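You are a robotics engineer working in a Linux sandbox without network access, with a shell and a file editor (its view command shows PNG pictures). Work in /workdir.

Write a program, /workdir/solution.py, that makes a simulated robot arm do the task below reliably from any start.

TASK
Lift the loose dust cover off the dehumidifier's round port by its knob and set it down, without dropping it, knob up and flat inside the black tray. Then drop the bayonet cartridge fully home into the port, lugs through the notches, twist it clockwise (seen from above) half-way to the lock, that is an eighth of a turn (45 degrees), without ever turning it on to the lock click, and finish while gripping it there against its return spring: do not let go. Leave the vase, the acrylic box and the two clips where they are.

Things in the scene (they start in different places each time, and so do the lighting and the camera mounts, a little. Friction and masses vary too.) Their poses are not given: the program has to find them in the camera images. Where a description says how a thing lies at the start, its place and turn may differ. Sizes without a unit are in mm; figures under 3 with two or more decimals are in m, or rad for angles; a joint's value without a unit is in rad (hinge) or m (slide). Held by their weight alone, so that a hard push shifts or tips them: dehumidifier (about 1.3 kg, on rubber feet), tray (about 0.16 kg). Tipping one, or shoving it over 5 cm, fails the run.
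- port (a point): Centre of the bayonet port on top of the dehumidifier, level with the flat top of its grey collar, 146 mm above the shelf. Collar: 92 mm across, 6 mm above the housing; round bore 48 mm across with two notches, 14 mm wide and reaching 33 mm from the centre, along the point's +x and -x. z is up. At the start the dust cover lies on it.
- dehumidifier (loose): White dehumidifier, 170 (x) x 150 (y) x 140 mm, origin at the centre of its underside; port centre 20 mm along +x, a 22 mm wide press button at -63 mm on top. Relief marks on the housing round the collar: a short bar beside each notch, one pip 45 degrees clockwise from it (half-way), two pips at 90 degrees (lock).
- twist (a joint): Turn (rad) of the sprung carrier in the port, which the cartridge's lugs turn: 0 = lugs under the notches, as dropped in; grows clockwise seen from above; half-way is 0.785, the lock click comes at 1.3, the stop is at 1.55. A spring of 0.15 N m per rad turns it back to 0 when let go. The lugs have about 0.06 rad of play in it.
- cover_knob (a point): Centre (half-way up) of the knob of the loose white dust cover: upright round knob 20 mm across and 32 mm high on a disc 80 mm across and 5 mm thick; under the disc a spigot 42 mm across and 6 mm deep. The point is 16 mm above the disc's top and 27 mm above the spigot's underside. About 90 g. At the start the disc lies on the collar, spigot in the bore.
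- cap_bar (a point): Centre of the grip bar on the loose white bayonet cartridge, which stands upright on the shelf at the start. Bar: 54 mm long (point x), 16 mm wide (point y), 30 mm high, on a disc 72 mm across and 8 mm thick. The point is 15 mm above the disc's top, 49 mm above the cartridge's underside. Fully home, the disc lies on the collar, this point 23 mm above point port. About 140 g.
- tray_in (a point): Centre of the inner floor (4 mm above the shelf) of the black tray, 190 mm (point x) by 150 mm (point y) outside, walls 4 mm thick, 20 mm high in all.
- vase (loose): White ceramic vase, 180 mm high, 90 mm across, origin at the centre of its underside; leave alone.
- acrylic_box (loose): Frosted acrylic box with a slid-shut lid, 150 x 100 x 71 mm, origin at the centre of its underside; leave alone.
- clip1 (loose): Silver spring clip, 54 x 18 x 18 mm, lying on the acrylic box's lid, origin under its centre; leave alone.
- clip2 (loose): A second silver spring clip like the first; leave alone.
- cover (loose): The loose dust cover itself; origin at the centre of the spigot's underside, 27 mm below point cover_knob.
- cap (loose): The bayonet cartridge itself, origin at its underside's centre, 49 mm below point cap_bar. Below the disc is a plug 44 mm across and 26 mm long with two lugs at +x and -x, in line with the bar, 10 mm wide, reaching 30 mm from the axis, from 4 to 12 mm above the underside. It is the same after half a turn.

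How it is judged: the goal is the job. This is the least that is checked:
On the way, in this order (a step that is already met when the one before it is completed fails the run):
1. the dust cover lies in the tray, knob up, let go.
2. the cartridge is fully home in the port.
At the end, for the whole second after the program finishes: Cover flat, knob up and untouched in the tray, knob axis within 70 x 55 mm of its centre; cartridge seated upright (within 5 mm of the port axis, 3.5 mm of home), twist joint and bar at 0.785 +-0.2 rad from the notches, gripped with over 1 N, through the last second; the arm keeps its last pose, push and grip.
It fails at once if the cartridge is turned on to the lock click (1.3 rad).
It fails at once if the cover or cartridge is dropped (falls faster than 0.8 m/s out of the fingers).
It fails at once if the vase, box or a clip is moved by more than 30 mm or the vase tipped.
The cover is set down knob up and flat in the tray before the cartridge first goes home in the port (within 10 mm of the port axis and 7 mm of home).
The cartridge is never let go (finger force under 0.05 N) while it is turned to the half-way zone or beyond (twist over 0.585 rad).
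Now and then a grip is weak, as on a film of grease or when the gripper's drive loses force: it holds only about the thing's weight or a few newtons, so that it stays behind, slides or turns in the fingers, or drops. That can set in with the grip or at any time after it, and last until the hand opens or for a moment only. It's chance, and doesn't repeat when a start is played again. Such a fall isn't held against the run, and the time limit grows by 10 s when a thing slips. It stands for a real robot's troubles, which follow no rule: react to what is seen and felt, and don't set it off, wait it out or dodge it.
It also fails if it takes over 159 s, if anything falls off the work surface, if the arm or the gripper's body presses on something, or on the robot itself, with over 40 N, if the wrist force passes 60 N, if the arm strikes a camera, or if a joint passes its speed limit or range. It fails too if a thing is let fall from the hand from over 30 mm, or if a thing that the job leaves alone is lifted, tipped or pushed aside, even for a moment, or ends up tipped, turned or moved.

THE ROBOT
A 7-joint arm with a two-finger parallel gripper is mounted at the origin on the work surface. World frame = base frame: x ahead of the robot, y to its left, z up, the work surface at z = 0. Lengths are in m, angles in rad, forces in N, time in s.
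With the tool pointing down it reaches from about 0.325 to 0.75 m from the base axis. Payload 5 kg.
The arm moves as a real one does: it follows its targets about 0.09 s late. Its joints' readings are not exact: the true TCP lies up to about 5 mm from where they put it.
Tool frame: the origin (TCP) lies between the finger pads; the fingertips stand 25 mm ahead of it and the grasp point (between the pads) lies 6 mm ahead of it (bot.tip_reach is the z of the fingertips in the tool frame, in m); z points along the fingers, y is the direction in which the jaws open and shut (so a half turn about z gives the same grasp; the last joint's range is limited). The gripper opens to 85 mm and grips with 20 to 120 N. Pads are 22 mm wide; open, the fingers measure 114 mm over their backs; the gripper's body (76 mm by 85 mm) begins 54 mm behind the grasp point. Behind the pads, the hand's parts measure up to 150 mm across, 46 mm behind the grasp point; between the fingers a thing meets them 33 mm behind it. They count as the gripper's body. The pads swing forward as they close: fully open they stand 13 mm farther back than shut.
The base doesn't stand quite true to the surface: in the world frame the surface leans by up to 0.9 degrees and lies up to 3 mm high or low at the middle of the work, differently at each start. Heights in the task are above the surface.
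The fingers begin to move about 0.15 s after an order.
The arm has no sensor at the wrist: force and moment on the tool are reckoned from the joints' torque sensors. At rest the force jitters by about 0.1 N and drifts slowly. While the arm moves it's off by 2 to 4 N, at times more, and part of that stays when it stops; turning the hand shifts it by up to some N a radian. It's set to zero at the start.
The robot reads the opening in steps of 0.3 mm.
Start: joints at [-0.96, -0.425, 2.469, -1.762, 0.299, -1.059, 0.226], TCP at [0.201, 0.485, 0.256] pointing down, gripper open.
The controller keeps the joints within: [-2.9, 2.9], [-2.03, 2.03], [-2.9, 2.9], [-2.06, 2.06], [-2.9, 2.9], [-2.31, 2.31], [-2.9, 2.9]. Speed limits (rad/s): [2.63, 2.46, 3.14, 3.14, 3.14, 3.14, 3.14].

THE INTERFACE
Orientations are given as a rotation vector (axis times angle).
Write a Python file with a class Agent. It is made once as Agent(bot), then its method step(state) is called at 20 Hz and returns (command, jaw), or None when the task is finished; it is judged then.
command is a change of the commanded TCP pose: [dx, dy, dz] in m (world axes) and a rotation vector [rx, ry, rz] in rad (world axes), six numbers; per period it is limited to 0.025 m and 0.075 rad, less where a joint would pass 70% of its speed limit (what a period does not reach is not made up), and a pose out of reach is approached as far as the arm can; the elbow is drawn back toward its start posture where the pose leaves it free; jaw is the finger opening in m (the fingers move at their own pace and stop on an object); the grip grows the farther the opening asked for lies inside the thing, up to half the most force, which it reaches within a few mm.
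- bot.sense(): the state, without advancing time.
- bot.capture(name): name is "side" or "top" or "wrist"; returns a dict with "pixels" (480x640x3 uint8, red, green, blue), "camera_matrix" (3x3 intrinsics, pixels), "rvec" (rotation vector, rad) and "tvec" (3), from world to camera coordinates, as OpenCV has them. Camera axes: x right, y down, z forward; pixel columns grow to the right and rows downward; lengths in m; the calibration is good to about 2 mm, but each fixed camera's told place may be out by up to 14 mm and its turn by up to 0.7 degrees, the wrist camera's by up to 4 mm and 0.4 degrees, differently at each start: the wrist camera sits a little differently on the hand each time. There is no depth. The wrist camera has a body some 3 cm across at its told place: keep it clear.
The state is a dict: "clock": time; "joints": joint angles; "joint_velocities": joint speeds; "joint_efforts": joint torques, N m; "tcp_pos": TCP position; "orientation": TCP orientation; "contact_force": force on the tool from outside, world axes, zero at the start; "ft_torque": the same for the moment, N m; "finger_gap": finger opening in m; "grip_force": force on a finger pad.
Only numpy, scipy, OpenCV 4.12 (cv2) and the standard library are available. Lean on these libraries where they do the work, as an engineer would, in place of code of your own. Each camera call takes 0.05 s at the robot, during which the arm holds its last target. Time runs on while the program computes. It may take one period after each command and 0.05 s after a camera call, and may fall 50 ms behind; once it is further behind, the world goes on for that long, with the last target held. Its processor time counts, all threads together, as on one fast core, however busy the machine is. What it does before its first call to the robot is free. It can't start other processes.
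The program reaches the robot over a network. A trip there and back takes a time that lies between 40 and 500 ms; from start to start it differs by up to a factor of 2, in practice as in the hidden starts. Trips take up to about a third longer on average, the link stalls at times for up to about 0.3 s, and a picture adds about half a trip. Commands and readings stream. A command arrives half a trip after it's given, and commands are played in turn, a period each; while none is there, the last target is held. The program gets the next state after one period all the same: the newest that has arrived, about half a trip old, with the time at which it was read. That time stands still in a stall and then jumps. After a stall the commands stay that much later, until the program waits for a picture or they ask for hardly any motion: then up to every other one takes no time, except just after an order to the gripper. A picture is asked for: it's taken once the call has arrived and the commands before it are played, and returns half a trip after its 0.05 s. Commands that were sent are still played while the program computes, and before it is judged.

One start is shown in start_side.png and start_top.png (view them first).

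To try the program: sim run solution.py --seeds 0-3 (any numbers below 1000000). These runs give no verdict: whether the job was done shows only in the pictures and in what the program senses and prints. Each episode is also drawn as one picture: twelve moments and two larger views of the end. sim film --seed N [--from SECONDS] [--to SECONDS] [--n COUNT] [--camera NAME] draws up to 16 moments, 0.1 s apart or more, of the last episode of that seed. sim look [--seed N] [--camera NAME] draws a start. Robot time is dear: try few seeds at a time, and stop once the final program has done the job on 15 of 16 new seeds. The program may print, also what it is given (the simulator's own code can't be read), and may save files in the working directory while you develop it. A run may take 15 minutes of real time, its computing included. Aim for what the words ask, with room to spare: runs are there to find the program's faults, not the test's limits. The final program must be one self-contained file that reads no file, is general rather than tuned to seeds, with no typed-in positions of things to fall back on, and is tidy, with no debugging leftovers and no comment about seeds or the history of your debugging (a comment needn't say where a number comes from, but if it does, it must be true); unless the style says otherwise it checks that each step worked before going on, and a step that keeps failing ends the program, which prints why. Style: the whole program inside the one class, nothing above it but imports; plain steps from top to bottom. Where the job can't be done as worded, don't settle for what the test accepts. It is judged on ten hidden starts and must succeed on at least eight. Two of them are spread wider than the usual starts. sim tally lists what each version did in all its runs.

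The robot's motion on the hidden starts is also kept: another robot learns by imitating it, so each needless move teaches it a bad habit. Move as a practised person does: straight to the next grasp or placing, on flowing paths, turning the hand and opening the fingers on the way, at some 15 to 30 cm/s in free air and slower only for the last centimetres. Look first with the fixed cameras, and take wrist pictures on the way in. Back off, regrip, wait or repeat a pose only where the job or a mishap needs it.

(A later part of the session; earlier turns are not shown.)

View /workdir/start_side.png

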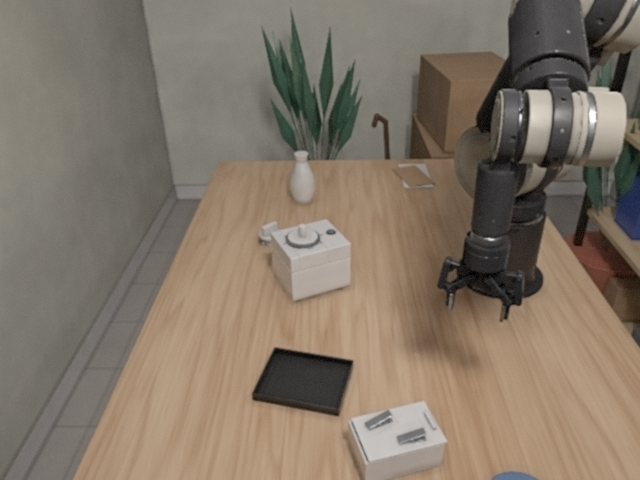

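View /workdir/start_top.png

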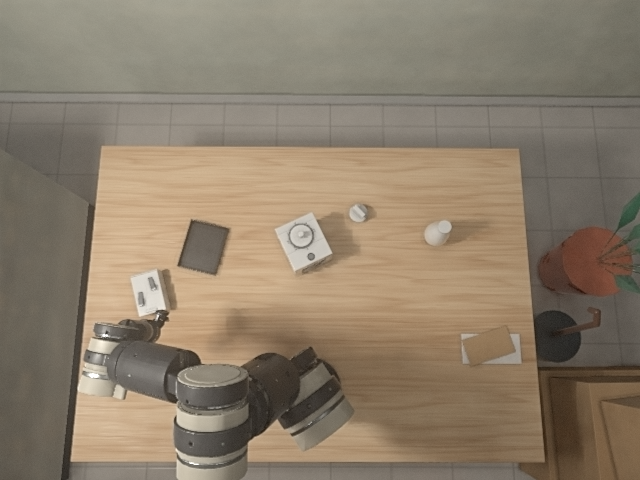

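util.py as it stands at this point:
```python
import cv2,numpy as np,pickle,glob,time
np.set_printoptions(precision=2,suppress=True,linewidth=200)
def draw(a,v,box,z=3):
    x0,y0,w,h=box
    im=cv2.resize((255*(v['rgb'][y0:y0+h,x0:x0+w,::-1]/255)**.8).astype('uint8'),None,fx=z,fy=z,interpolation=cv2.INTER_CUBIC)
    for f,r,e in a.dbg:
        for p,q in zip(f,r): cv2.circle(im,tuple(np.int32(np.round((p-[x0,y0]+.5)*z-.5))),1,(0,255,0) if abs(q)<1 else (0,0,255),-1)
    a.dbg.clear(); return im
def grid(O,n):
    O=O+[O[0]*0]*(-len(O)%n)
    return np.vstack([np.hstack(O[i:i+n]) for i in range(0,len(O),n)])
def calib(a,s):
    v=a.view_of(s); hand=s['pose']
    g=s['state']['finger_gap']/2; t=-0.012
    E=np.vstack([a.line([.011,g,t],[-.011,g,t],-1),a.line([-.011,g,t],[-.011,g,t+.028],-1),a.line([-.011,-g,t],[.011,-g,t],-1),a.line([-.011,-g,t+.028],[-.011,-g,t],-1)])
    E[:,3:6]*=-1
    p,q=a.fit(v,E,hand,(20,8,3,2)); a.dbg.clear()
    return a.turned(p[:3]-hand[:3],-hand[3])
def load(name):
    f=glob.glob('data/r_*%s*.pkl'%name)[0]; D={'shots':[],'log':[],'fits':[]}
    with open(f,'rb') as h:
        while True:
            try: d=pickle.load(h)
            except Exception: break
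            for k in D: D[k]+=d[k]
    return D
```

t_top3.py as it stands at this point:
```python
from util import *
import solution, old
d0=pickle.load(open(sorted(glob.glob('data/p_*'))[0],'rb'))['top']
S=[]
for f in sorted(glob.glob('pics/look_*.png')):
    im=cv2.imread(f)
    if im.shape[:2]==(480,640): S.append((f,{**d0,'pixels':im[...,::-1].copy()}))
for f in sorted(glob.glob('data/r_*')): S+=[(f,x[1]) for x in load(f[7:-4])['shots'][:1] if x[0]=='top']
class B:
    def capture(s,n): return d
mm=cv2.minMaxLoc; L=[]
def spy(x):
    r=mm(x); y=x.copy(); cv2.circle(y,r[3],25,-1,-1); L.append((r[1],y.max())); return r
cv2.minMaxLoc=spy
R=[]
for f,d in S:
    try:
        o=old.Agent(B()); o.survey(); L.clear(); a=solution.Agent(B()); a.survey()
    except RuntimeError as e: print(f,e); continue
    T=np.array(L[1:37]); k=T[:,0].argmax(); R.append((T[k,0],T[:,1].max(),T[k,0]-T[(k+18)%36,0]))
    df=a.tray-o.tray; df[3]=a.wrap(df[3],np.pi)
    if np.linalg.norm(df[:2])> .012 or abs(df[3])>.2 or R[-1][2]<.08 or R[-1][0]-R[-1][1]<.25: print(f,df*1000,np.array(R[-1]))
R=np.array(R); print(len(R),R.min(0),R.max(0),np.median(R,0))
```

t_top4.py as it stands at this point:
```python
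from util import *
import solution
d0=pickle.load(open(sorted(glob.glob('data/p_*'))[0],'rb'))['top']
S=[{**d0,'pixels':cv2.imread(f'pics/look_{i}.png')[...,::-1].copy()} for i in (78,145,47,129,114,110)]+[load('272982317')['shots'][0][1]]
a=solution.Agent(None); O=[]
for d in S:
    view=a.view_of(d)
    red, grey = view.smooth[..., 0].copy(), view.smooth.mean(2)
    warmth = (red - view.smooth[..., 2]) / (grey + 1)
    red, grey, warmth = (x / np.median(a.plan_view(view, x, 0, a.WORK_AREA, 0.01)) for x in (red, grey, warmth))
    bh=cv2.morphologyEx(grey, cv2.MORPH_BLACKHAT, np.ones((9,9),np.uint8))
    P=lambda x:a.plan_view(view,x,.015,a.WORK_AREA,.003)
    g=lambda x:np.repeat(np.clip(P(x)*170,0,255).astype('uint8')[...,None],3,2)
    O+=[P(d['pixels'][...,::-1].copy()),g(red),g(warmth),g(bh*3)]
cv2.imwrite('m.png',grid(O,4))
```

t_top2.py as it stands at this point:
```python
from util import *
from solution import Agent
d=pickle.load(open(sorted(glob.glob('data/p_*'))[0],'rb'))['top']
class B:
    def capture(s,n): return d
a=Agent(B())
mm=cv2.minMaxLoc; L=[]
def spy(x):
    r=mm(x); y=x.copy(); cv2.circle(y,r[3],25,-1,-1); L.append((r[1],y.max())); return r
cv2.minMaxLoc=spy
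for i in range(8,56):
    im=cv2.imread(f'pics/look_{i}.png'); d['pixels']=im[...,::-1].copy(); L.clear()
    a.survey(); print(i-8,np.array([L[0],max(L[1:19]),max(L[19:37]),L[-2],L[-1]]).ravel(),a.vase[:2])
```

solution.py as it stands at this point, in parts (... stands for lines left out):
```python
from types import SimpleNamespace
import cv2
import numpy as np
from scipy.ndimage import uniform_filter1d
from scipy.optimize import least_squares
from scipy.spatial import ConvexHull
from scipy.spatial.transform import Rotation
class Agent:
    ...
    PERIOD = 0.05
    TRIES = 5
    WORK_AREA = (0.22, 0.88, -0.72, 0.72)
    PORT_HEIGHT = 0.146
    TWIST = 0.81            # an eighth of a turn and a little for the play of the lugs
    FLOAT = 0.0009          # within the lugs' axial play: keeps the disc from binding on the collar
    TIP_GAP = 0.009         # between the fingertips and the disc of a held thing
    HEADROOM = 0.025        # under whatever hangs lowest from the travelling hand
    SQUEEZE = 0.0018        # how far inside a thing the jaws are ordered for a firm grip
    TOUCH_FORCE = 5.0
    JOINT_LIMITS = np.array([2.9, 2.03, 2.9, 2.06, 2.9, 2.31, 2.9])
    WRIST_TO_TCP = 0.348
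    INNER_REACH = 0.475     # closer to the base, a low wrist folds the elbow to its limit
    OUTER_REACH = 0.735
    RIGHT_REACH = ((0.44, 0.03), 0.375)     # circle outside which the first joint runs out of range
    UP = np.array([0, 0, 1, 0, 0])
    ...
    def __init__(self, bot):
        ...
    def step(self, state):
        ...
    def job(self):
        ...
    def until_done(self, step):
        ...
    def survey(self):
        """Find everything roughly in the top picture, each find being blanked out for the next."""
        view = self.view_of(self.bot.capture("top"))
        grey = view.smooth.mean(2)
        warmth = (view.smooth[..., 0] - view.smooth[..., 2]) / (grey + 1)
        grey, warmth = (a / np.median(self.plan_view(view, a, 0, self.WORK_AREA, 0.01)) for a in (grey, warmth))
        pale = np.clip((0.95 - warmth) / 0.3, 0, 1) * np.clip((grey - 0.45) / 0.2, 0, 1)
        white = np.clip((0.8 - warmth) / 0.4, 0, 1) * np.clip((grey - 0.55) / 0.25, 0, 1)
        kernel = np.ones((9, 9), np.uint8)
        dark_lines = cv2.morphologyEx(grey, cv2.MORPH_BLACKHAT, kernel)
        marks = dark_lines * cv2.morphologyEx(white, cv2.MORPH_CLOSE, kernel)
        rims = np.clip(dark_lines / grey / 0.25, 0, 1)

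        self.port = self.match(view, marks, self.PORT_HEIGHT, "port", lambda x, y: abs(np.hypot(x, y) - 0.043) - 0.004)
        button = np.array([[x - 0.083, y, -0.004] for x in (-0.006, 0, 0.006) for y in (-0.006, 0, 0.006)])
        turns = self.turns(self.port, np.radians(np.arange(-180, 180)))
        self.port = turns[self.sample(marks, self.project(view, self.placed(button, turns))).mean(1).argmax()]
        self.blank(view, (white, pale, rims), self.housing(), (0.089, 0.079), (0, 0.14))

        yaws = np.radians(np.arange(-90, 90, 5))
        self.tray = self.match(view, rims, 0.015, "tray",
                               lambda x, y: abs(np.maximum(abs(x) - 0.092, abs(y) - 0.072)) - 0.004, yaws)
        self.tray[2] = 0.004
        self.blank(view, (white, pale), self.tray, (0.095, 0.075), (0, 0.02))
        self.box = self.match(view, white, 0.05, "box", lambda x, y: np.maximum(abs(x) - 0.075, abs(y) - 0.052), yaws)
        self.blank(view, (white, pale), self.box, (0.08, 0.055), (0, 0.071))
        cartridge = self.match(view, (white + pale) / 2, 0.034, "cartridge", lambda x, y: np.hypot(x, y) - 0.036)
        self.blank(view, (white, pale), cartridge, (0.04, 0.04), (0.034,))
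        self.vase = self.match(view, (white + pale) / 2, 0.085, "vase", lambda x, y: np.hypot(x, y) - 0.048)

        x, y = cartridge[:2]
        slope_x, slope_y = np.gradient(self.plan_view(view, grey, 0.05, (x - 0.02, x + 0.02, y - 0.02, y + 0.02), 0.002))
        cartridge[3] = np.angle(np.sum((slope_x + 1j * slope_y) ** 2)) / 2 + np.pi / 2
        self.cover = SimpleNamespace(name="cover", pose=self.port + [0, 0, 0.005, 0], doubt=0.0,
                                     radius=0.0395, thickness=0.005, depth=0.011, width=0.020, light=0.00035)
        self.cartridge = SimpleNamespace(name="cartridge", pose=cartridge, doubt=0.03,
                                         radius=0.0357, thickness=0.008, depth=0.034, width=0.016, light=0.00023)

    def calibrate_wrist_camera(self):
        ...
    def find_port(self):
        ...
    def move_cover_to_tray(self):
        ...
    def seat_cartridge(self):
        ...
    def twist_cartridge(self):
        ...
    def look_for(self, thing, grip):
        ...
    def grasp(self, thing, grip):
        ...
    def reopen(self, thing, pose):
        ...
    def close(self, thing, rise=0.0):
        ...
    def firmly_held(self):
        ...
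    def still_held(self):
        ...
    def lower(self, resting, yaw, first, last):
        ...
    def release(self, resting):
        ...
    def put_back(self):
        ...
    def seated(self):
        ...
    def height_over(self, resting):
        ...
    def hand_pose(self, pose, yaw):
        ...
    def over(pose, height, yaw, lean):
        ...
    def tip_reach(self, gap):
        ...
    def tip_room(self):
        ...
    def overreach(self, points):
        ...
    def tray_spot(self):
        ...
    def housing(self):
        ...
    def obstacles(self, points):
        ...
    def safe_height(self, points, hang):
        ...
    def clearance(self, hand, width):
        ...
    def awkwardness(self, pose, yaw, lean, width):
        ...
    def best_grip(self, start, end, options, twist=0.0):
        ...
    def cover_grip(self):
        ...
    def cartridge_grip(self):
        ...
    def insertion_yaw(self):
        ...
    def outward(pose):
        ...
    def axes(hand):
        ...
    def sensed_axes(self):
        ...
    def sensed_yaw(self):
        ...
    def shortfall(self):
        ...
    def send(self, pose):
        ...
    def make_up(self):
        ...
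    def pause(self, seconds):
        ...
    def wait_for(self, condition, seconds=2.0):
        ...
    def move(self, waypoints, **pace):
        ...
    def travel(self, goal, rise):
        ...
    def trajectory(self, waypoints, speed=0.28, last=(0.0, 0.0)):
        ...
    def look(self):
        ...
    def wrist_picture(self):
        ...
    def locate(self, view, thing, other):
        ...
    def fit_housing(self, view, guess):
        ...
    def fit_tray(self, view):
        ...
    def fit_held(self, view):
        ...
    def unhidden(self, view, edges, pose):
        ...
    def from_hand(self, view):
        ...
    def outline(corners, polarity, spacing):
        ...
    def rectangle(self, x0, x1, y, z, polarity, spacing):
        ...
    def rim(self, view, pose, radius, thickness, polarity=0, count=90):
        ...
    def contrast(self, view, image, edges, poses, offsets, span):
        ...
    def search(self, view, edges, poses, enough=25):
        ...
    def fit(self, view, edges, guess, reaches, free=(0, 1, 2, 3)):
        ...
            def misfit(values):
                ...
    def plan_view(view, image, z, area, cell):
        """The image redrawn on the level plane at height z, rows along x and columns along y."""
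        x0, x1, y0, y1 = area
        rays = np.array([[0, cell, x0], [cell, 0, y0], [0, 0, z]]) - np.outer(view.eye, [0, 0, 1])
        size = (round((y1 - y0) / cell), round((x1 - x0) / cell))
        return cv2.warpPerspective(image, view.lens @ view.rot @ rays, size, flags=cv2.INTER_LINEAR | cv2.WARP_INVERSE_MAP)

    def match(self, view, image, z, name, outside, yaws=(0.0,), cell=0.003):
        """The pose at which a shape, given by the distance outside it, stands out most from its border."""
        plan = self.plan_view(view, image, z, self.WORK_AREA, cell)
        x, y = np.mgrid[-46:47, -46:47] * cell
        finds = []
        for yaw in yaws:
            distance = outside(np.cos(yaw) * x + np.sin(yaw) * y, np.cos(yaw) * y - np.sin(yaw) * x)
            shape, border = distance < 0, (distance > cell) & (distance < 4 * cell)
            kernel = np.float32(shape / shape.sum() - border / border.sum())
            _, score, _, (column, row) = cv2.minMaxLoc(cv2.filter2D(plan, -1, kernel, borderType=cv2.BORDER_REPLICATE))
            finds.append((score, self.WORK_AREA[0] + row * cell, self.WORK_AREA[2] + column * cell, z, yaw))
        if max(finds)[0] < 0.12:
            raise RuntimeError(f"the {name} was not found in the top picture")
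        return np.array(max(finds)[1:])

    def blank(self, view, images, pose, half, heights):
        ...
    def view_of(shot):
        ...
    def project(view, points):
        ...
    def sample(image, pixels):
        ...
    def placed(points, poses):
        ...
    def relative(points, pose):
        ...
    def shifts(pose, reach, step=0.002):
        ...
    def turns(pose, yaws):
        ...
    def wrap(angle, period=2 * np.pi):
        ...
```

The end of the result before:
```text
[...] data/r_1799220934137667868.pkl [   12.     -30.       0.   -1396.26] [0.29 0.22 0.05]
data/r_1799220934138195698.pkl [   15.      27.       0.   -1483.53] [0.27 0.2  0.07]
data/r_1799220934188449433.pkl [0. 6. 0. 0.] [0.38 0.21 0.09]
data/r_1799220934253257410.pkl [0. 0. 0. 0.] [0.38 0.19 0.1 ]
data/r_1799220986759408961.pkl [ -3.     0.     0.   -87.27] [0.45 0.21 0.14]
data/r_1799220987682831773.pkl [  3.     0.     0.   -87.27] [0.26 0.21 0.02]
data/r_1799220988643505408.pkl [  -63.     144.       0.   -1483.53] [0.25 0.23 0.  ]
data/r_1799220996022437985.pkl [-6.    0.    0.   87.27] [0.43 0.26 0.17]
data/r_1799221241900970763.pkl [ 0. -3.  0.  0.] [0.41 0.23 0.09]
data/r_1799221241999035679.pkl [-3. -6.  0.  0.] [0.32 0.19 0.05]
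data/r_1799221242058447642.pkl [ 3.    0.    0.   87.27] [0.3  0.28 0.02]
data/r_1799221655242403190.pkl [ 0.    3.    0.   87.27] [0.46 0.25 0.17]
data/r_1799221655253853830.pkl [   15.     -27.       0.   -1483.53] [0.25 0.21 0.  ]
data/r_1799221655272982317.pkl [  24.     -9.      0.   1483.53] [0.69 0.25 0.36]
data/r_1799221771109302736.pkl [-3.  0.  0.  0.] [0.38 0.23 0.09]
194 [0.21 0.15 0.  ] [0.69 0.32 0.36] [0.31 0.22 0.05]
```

```bash
cd /workdir && cp old.py solution.py && python3 - <<'E'
s=open('solution.py').read()
def rep(a,b):
    global s
    assert s.count(a)==1,a
    s=s.replace(a,b)
rep("""        red, grey = view.smooth[..., 0].copy(), view.smooth.mean(2)
        warmth = (red - view.smooth[..., 2]) / (grey + 1)
        red, grey, warmth = (a / np.median(self.plan_view(view, a, 0, self.WORK_AREA, 0.01))
                             for a in (red, grey, warmth))
""","""        grey = view.smooth.mean(2)
        warmth = (view.smooth[..., 0] - view.smooth[..., 2]) / (grey + 1)
        grey, warmth = (a / np.median(self.plan_view(view, a, 0, self.WORK_AREA, 0.01)) for a in (grey, warmth))
""")
rep("""        black = np.clip((1.0 - warmth) / 0.3, 0, 1) * np.clip((0.85 - red) / 0.25, 0, 1)
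""","""        dull = np.clip((0.95 - warmth * grey) / 0.7, 0, 1) * np.clip((1.05 - warmth) / 0.3, 0, 1)
""")
rep("(white, pale, black)","(white, pale, dull)")
rep("""        self.tray = self.match(view, black, 0.015, "tray", lambda x, y: np.maximum(abs(x) - 0.095, abs(y) - 0.075), yaws)
        self.tray[2] = 0.004
        self.blank(view, (white, pale), self.tray, (0.095, 0.075), (0, 0.02))
        self.box = self.match(view, white, 0.05, "box", lambda x, y: np.maximum(abs(x) - 0.075, abs(y) - 0.052), yaws)
        self.blank(view, (white, pale), self.box, (0.08, 0.055), (0, 0.071))
""","""        self.box = self.match(view, white, 0.05, "box", lambda x, y: np.maximum(abs(x) - 0.075, abs(y) - 0.052), yaws)
        self.blank(view, (white, pale, dull), self.box, (0.08, 0.055), (0, 0.071))
        self.tray = self.match(view, dull, 0.015, "tray", lambda x, y: np.maximum(abs(x) - 0.092, abs(y) - 0.072), yaws)
        self.tray[2] = 0.004
        self.blank(view, (white, pale), self.tray, (0.095, 0.075), (0, 0.02))
""")
open('solution.py','w').write(s)
E
cat > t_top3.py <<'E'
from util import *
import solution, old
d0=pickle.load(open(sorted(glob.glob('data/p_*'))[0],'rb'))['top']
S=[]
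for i in range(8,156):
    im=cv2.imread(f'pics/look_{i}.png')
    if im is not None: S.append((i,{**d0,'pixels':im[...,::-1].copy()}))
for f in sorted(glob.glob('data/r_*'))[-22:]: S+=[(f,x[1]) for x in load(f[7:-4])['shots'][:1] if x[0]=='top']
class B:
    def capture(s,n): return d
mm=cv2.minMaxLoc; L=[]
def spy(x):
    r=mm(x); y=x.copy(); cv2.circle(y,r[3],25,-1,-1); L.append((r[1],y.max())); return r
cv2.minMaxLoc=spy
R=[]
for f,d in S:
    try:
        o=old.Agent(B()); o.survey(); L.clear(); a=solution.Agent(B()); a.survey()
    except RuntimeError as e: print(f,e); continue
    T=np.array(L[19:37]); k=T[:,0].argmax(); X=np.array(L[1:19]); R.append((T[k,0],T[k,0]-T[:,1].max(),T[k,0]-T[(k+9)%18,0],X[:,0].max()-X[:,1].max()))
    df=a.tray-o.tray; df[3]=a.wrap(df[3],np.pi)
    e=[np.linalg.norm((p-q)[:2]) for p,q in ((a.box,o.box),(a.vase,o.vase),(a.cartridge.pose,o.cartridge.pose))]
    if np.linalg.norm(df[:2])>.013 or abs(df[3])>.2 or R[-1][2]<.1 or R[-1][1]<.2 or R[-1][3]<.2 or max(e)>.005: print(f,df*1000,np.array(R[-1]),np.array(e)*1000)
R=np.array(R); print(len(R),R.min(0),R.max(0),np.median(R,0))
E
python3 t_top3.py
```

```text
8 [0. 0. 0. 0.] [0.7  0.22 0.12 0.19] [0. 0. 0.]
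16 [-3.  6.  0.  0.] [0.72 0.26 0.14 0.14] [0. 0. 0.]
20 [   3.      0.      0.   -174.53] [0.61 0.11 0.03 0.35] [0. 0. 0.]
28 [0. 0. 0. 0.] [0.77 0.33 0.21 0.14] [0. 0. 0.]
30 [-3.  0.  0.  0.] [0.68 0.16 0.09 0.3 ] [0. 0. 0.]
40 [-6.  0.  0.  0.] [0.72 0.26 0.16 0.18] [0. 0. 0.]
41 [   3.      0.      0.   -174.53] [0.69 0.2  0.12 0.13] [0. 0. 0.]
43 [0. 0. 0. 0.] [0.74 0.28 0.18 0.19] [0. 0. 0.]
47 [  0.     0.     0.   174.53] [0.65 0.17 0.08 0.28] [0. 0. 0.]
51 [-9.  3.  0.  0.] [0.67 0.21 0.1  0.15] [0. 0. 0.]
53 [-6. -6.  0.  0.] [0.79 0.37 0.22 0.16] [0. 0. 0.]
60 [-3.  0.  0.  0.] [0.73 0.24 0.17 0.14] [0. 0. 0.]
62 [-3.  0.  0.  0.] [0.67 0.19 0.08 0.29] [0. 0. 0.]
64 [   0.      3.      0.   -174.53] [0.61 0.11 0.04 0.27] [0. 0. 0.]
66 [ 3. -3.  0.  0.] [0.66 0.17 0.07 0.21] [0. 0. 0.]
75 [0. 0. 0. 0.] [0.71 0.22 0.13 0.15] [0. 0. 0.]
80 [3. 0. 0. 0.] [0.73 0.28 0.14 0.16] [0. 0. 0.]
84 [3. 0. 0. 0.] [0.62 0.1  0.03 0.3 ] [0. 0. 0.]
85 [0. 0. 0. 0.] [0.69 0.2  0.13 0.23] [0. 0. 0.]
87 [  3.     0.     0.   174.53] [0.69 0.19 0.13 0.34] [0. 0. 0.]
97 [0. 0. 0. 0.] [0.69 0.2  0.1  0.16] [0. 0. 0.]
98 [-3. -3.  0.  0.] [0.71 0.27 0.14 0.16] [0. 0. 0.]
101 [-3.  0.  0.  0.] [0.65 0.13 0.06 0.27] [0. 0. 0.]
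104 [  -3.     -3.      0.   -174.53] [0.7  0.21 0.09 0.36] [0. 0. 0.]
106 [0. 0. 0. 0.] [0.67 0.18 0.08 0.25] [0. 0. 0.]
108 [  0.     0.     0.   174.53] [0.69 0.18 0.12 0.43] [0. 0. 0.]
110 [-3.  3.  0.  0.] [0.6  0.09 0.03 0.21] [0. 0. 0.]
114 [-3.  0.  0.  0.] [0.74 0.3  0.19 0.2 ] [0. 0. 0.]
123 [0. 0. 0. 0.] [0.67 0.21 0.08 0.16] [0. 0. 0.]
128 [0. 3. 0. 0.] [0.68 0.2  0.1  0.16] [0. 0. 0.]
136 [   0.      0.      0.   -174.53] [0.66 0.16 0.08 0.24] [0. 0. 0.]
141 [0. 6. 0. 0.] [0.82 0.39 0.28 0.19] [0. 0. 0.]
142 [0. 0. 0. 0.] [0.79 0.41 0.22 0.13] [0. 0. 0.]
143 [-6.  6.  0.  0.] [0.64 0.14 0.03 0.18] [0. 0. 0.]
145 [  -27.      3.      0.  -1570.8] [0.61 0.1  0.06 0.26] [0. 0. 0.]
147 [0. 3. 0. 0.] [0.63 0.11 0.04 0.22] [0. 0. 0.]
150 [-3.  3.  0.  0.] [0.64 0.15 0.06 0.26] [0. 0. 0.]
154 [-3.  0.  0.  0.] [0.69 0.19 0.11 0.24] [0. 0. 0.]
data/r_1799220380643608264.pkl [-6. -6.  0.  0.] [0.79 0.38 0.23 0.16] [0. 0. 0.]
data/r_1799220934137667868.pkl [  3.    -6.     0.   174.53] [0.64 0.16 0.07 0.28] [0. 0. 0.]
data/r_1799220996022437985.pkl [-6. -3.  0.  0.] [0.68 0.22 0.07 0.34] [0. 0. 0.]
data/r_1799221242349267798.pkl [  0.     0.     0.   174.53] [0.63 0.13 0.06 0.26] [0. 0. 0.]
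data/r_1799221655272982317.pkl [3. 0. 0. 0.] [0.58 0.07 0.02 0.28] [0. 0. 0.]
170 [0.58 0.07 0.02 0.13] [0.84 0.49 0.3  0.47] [0.73 0.28 0.16 0.29]
```

```bash
cd /workdir && cat > t_top4.py <<'E'
from util import *
import solution
d0=pickle.load(open(sorted(glob.glob('data/p_*'))[0],'rb'))['top']
S=[{**d0,'pixels':cv2.imread(f'pics/look_{i}.png')[...,::-1].copy()} for i in (145,110,20)]+[load('272982317')['shots'][0][1]]
class B:
    def capture(s,n): return d
class A(solution.Agent):
    def match(s,view,image,z,name,*k):
        p=super().match(view,image,z,name,*k)
        if name=='tray':
            P=lambda x:cv2.resize(s.plan_view(view,x,.015,s.WORK_AREA,.003),None,fx=2,fy=2,interpolation=cv2.INTER_NEAREST)
            for im in (P(d['pixels'][...,::-1].copy()),np.repeat(np.uint8(P(image)*255)[...,None],3,2)):
                c=s.placed(np.array([[.095,.075,0],[-.095,.075,0],[-.095,-.075,0],[.095,-.075,0]]),p)
                cv2.polylines(im,[np.int32((c[:,[1,0]]-[-.72,.22])/.0015)],True,(0,255,0)); O.append(im)
        return p
O=[]
for d in S: A(B()).survey()
cv2.imwrite('m.png',grid(O,2))
E
python3 t_top4.py
```

View /workdir/m.png

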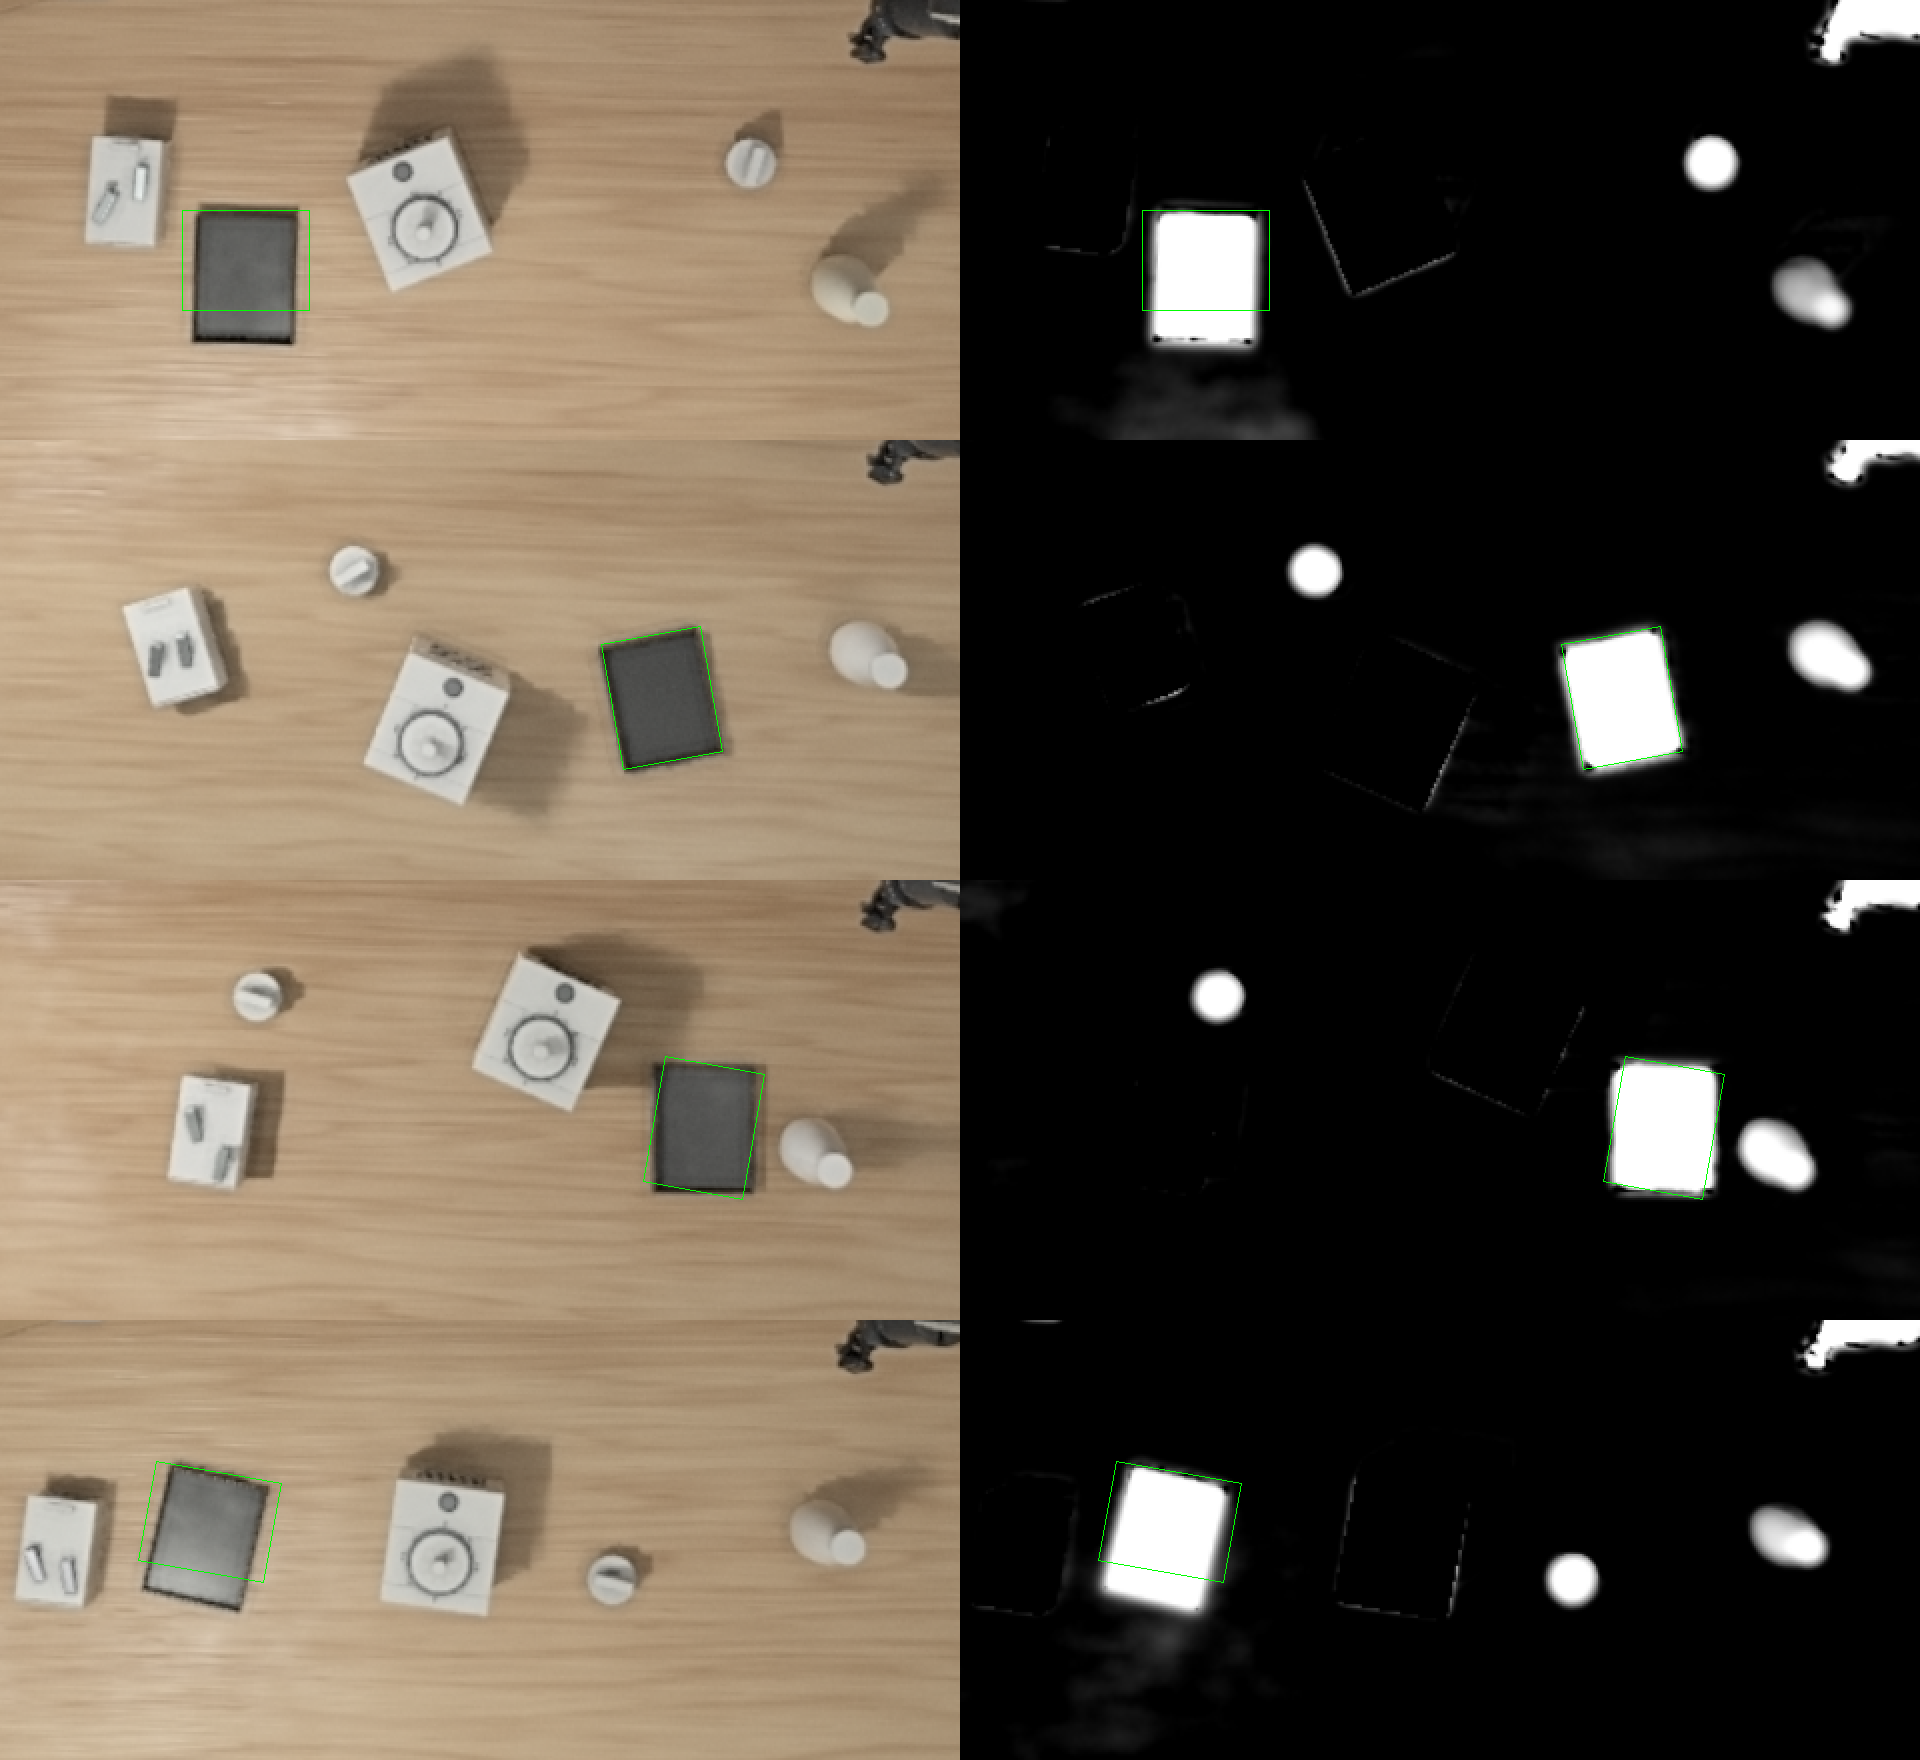

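```bash
cd /workdir && python3 - <<'E'
s=open('solution.py').read()
def rep(a,b):
    global s
    assert s.count(a)==1,a
    s=s.replace(a,b)
rep("""lambda x, y: np.maximum(abs(x) - 0.092, abs(y) - 0.072), yaws)
""","""lambda x, y: np.maximum(abs(x) - 0.099, abs(y) - 0.076),
                               yaws, margin=0.05)
""")
rep("yaws=(0.0,), cell=0.003):","yaws=(0.0,), margin=0.012, cell=0.003):")
rep("np.mgrid[-46:47, -46:47]","np.mgrid[-64:65, -64:65]")
rep("(distance < 4 * cell)","(distance < margin)")
open('solution.py','w').write(s)
E
sed -i 's/ or R\[-1\]\[3\]<.2//' t_top3.py; python3 t_top3.py
```

```text
data/r_1799221655272982317.pkl [   30.     -9.      0.  -1570.8] [0.89 0.47 0.24 0.28] [0. 0. 0.]
170 [0.76 0.36 0.12 0.13] [0.94 0.52 0.28 0.47] [0.88 0.48 0.21 0.29]
```

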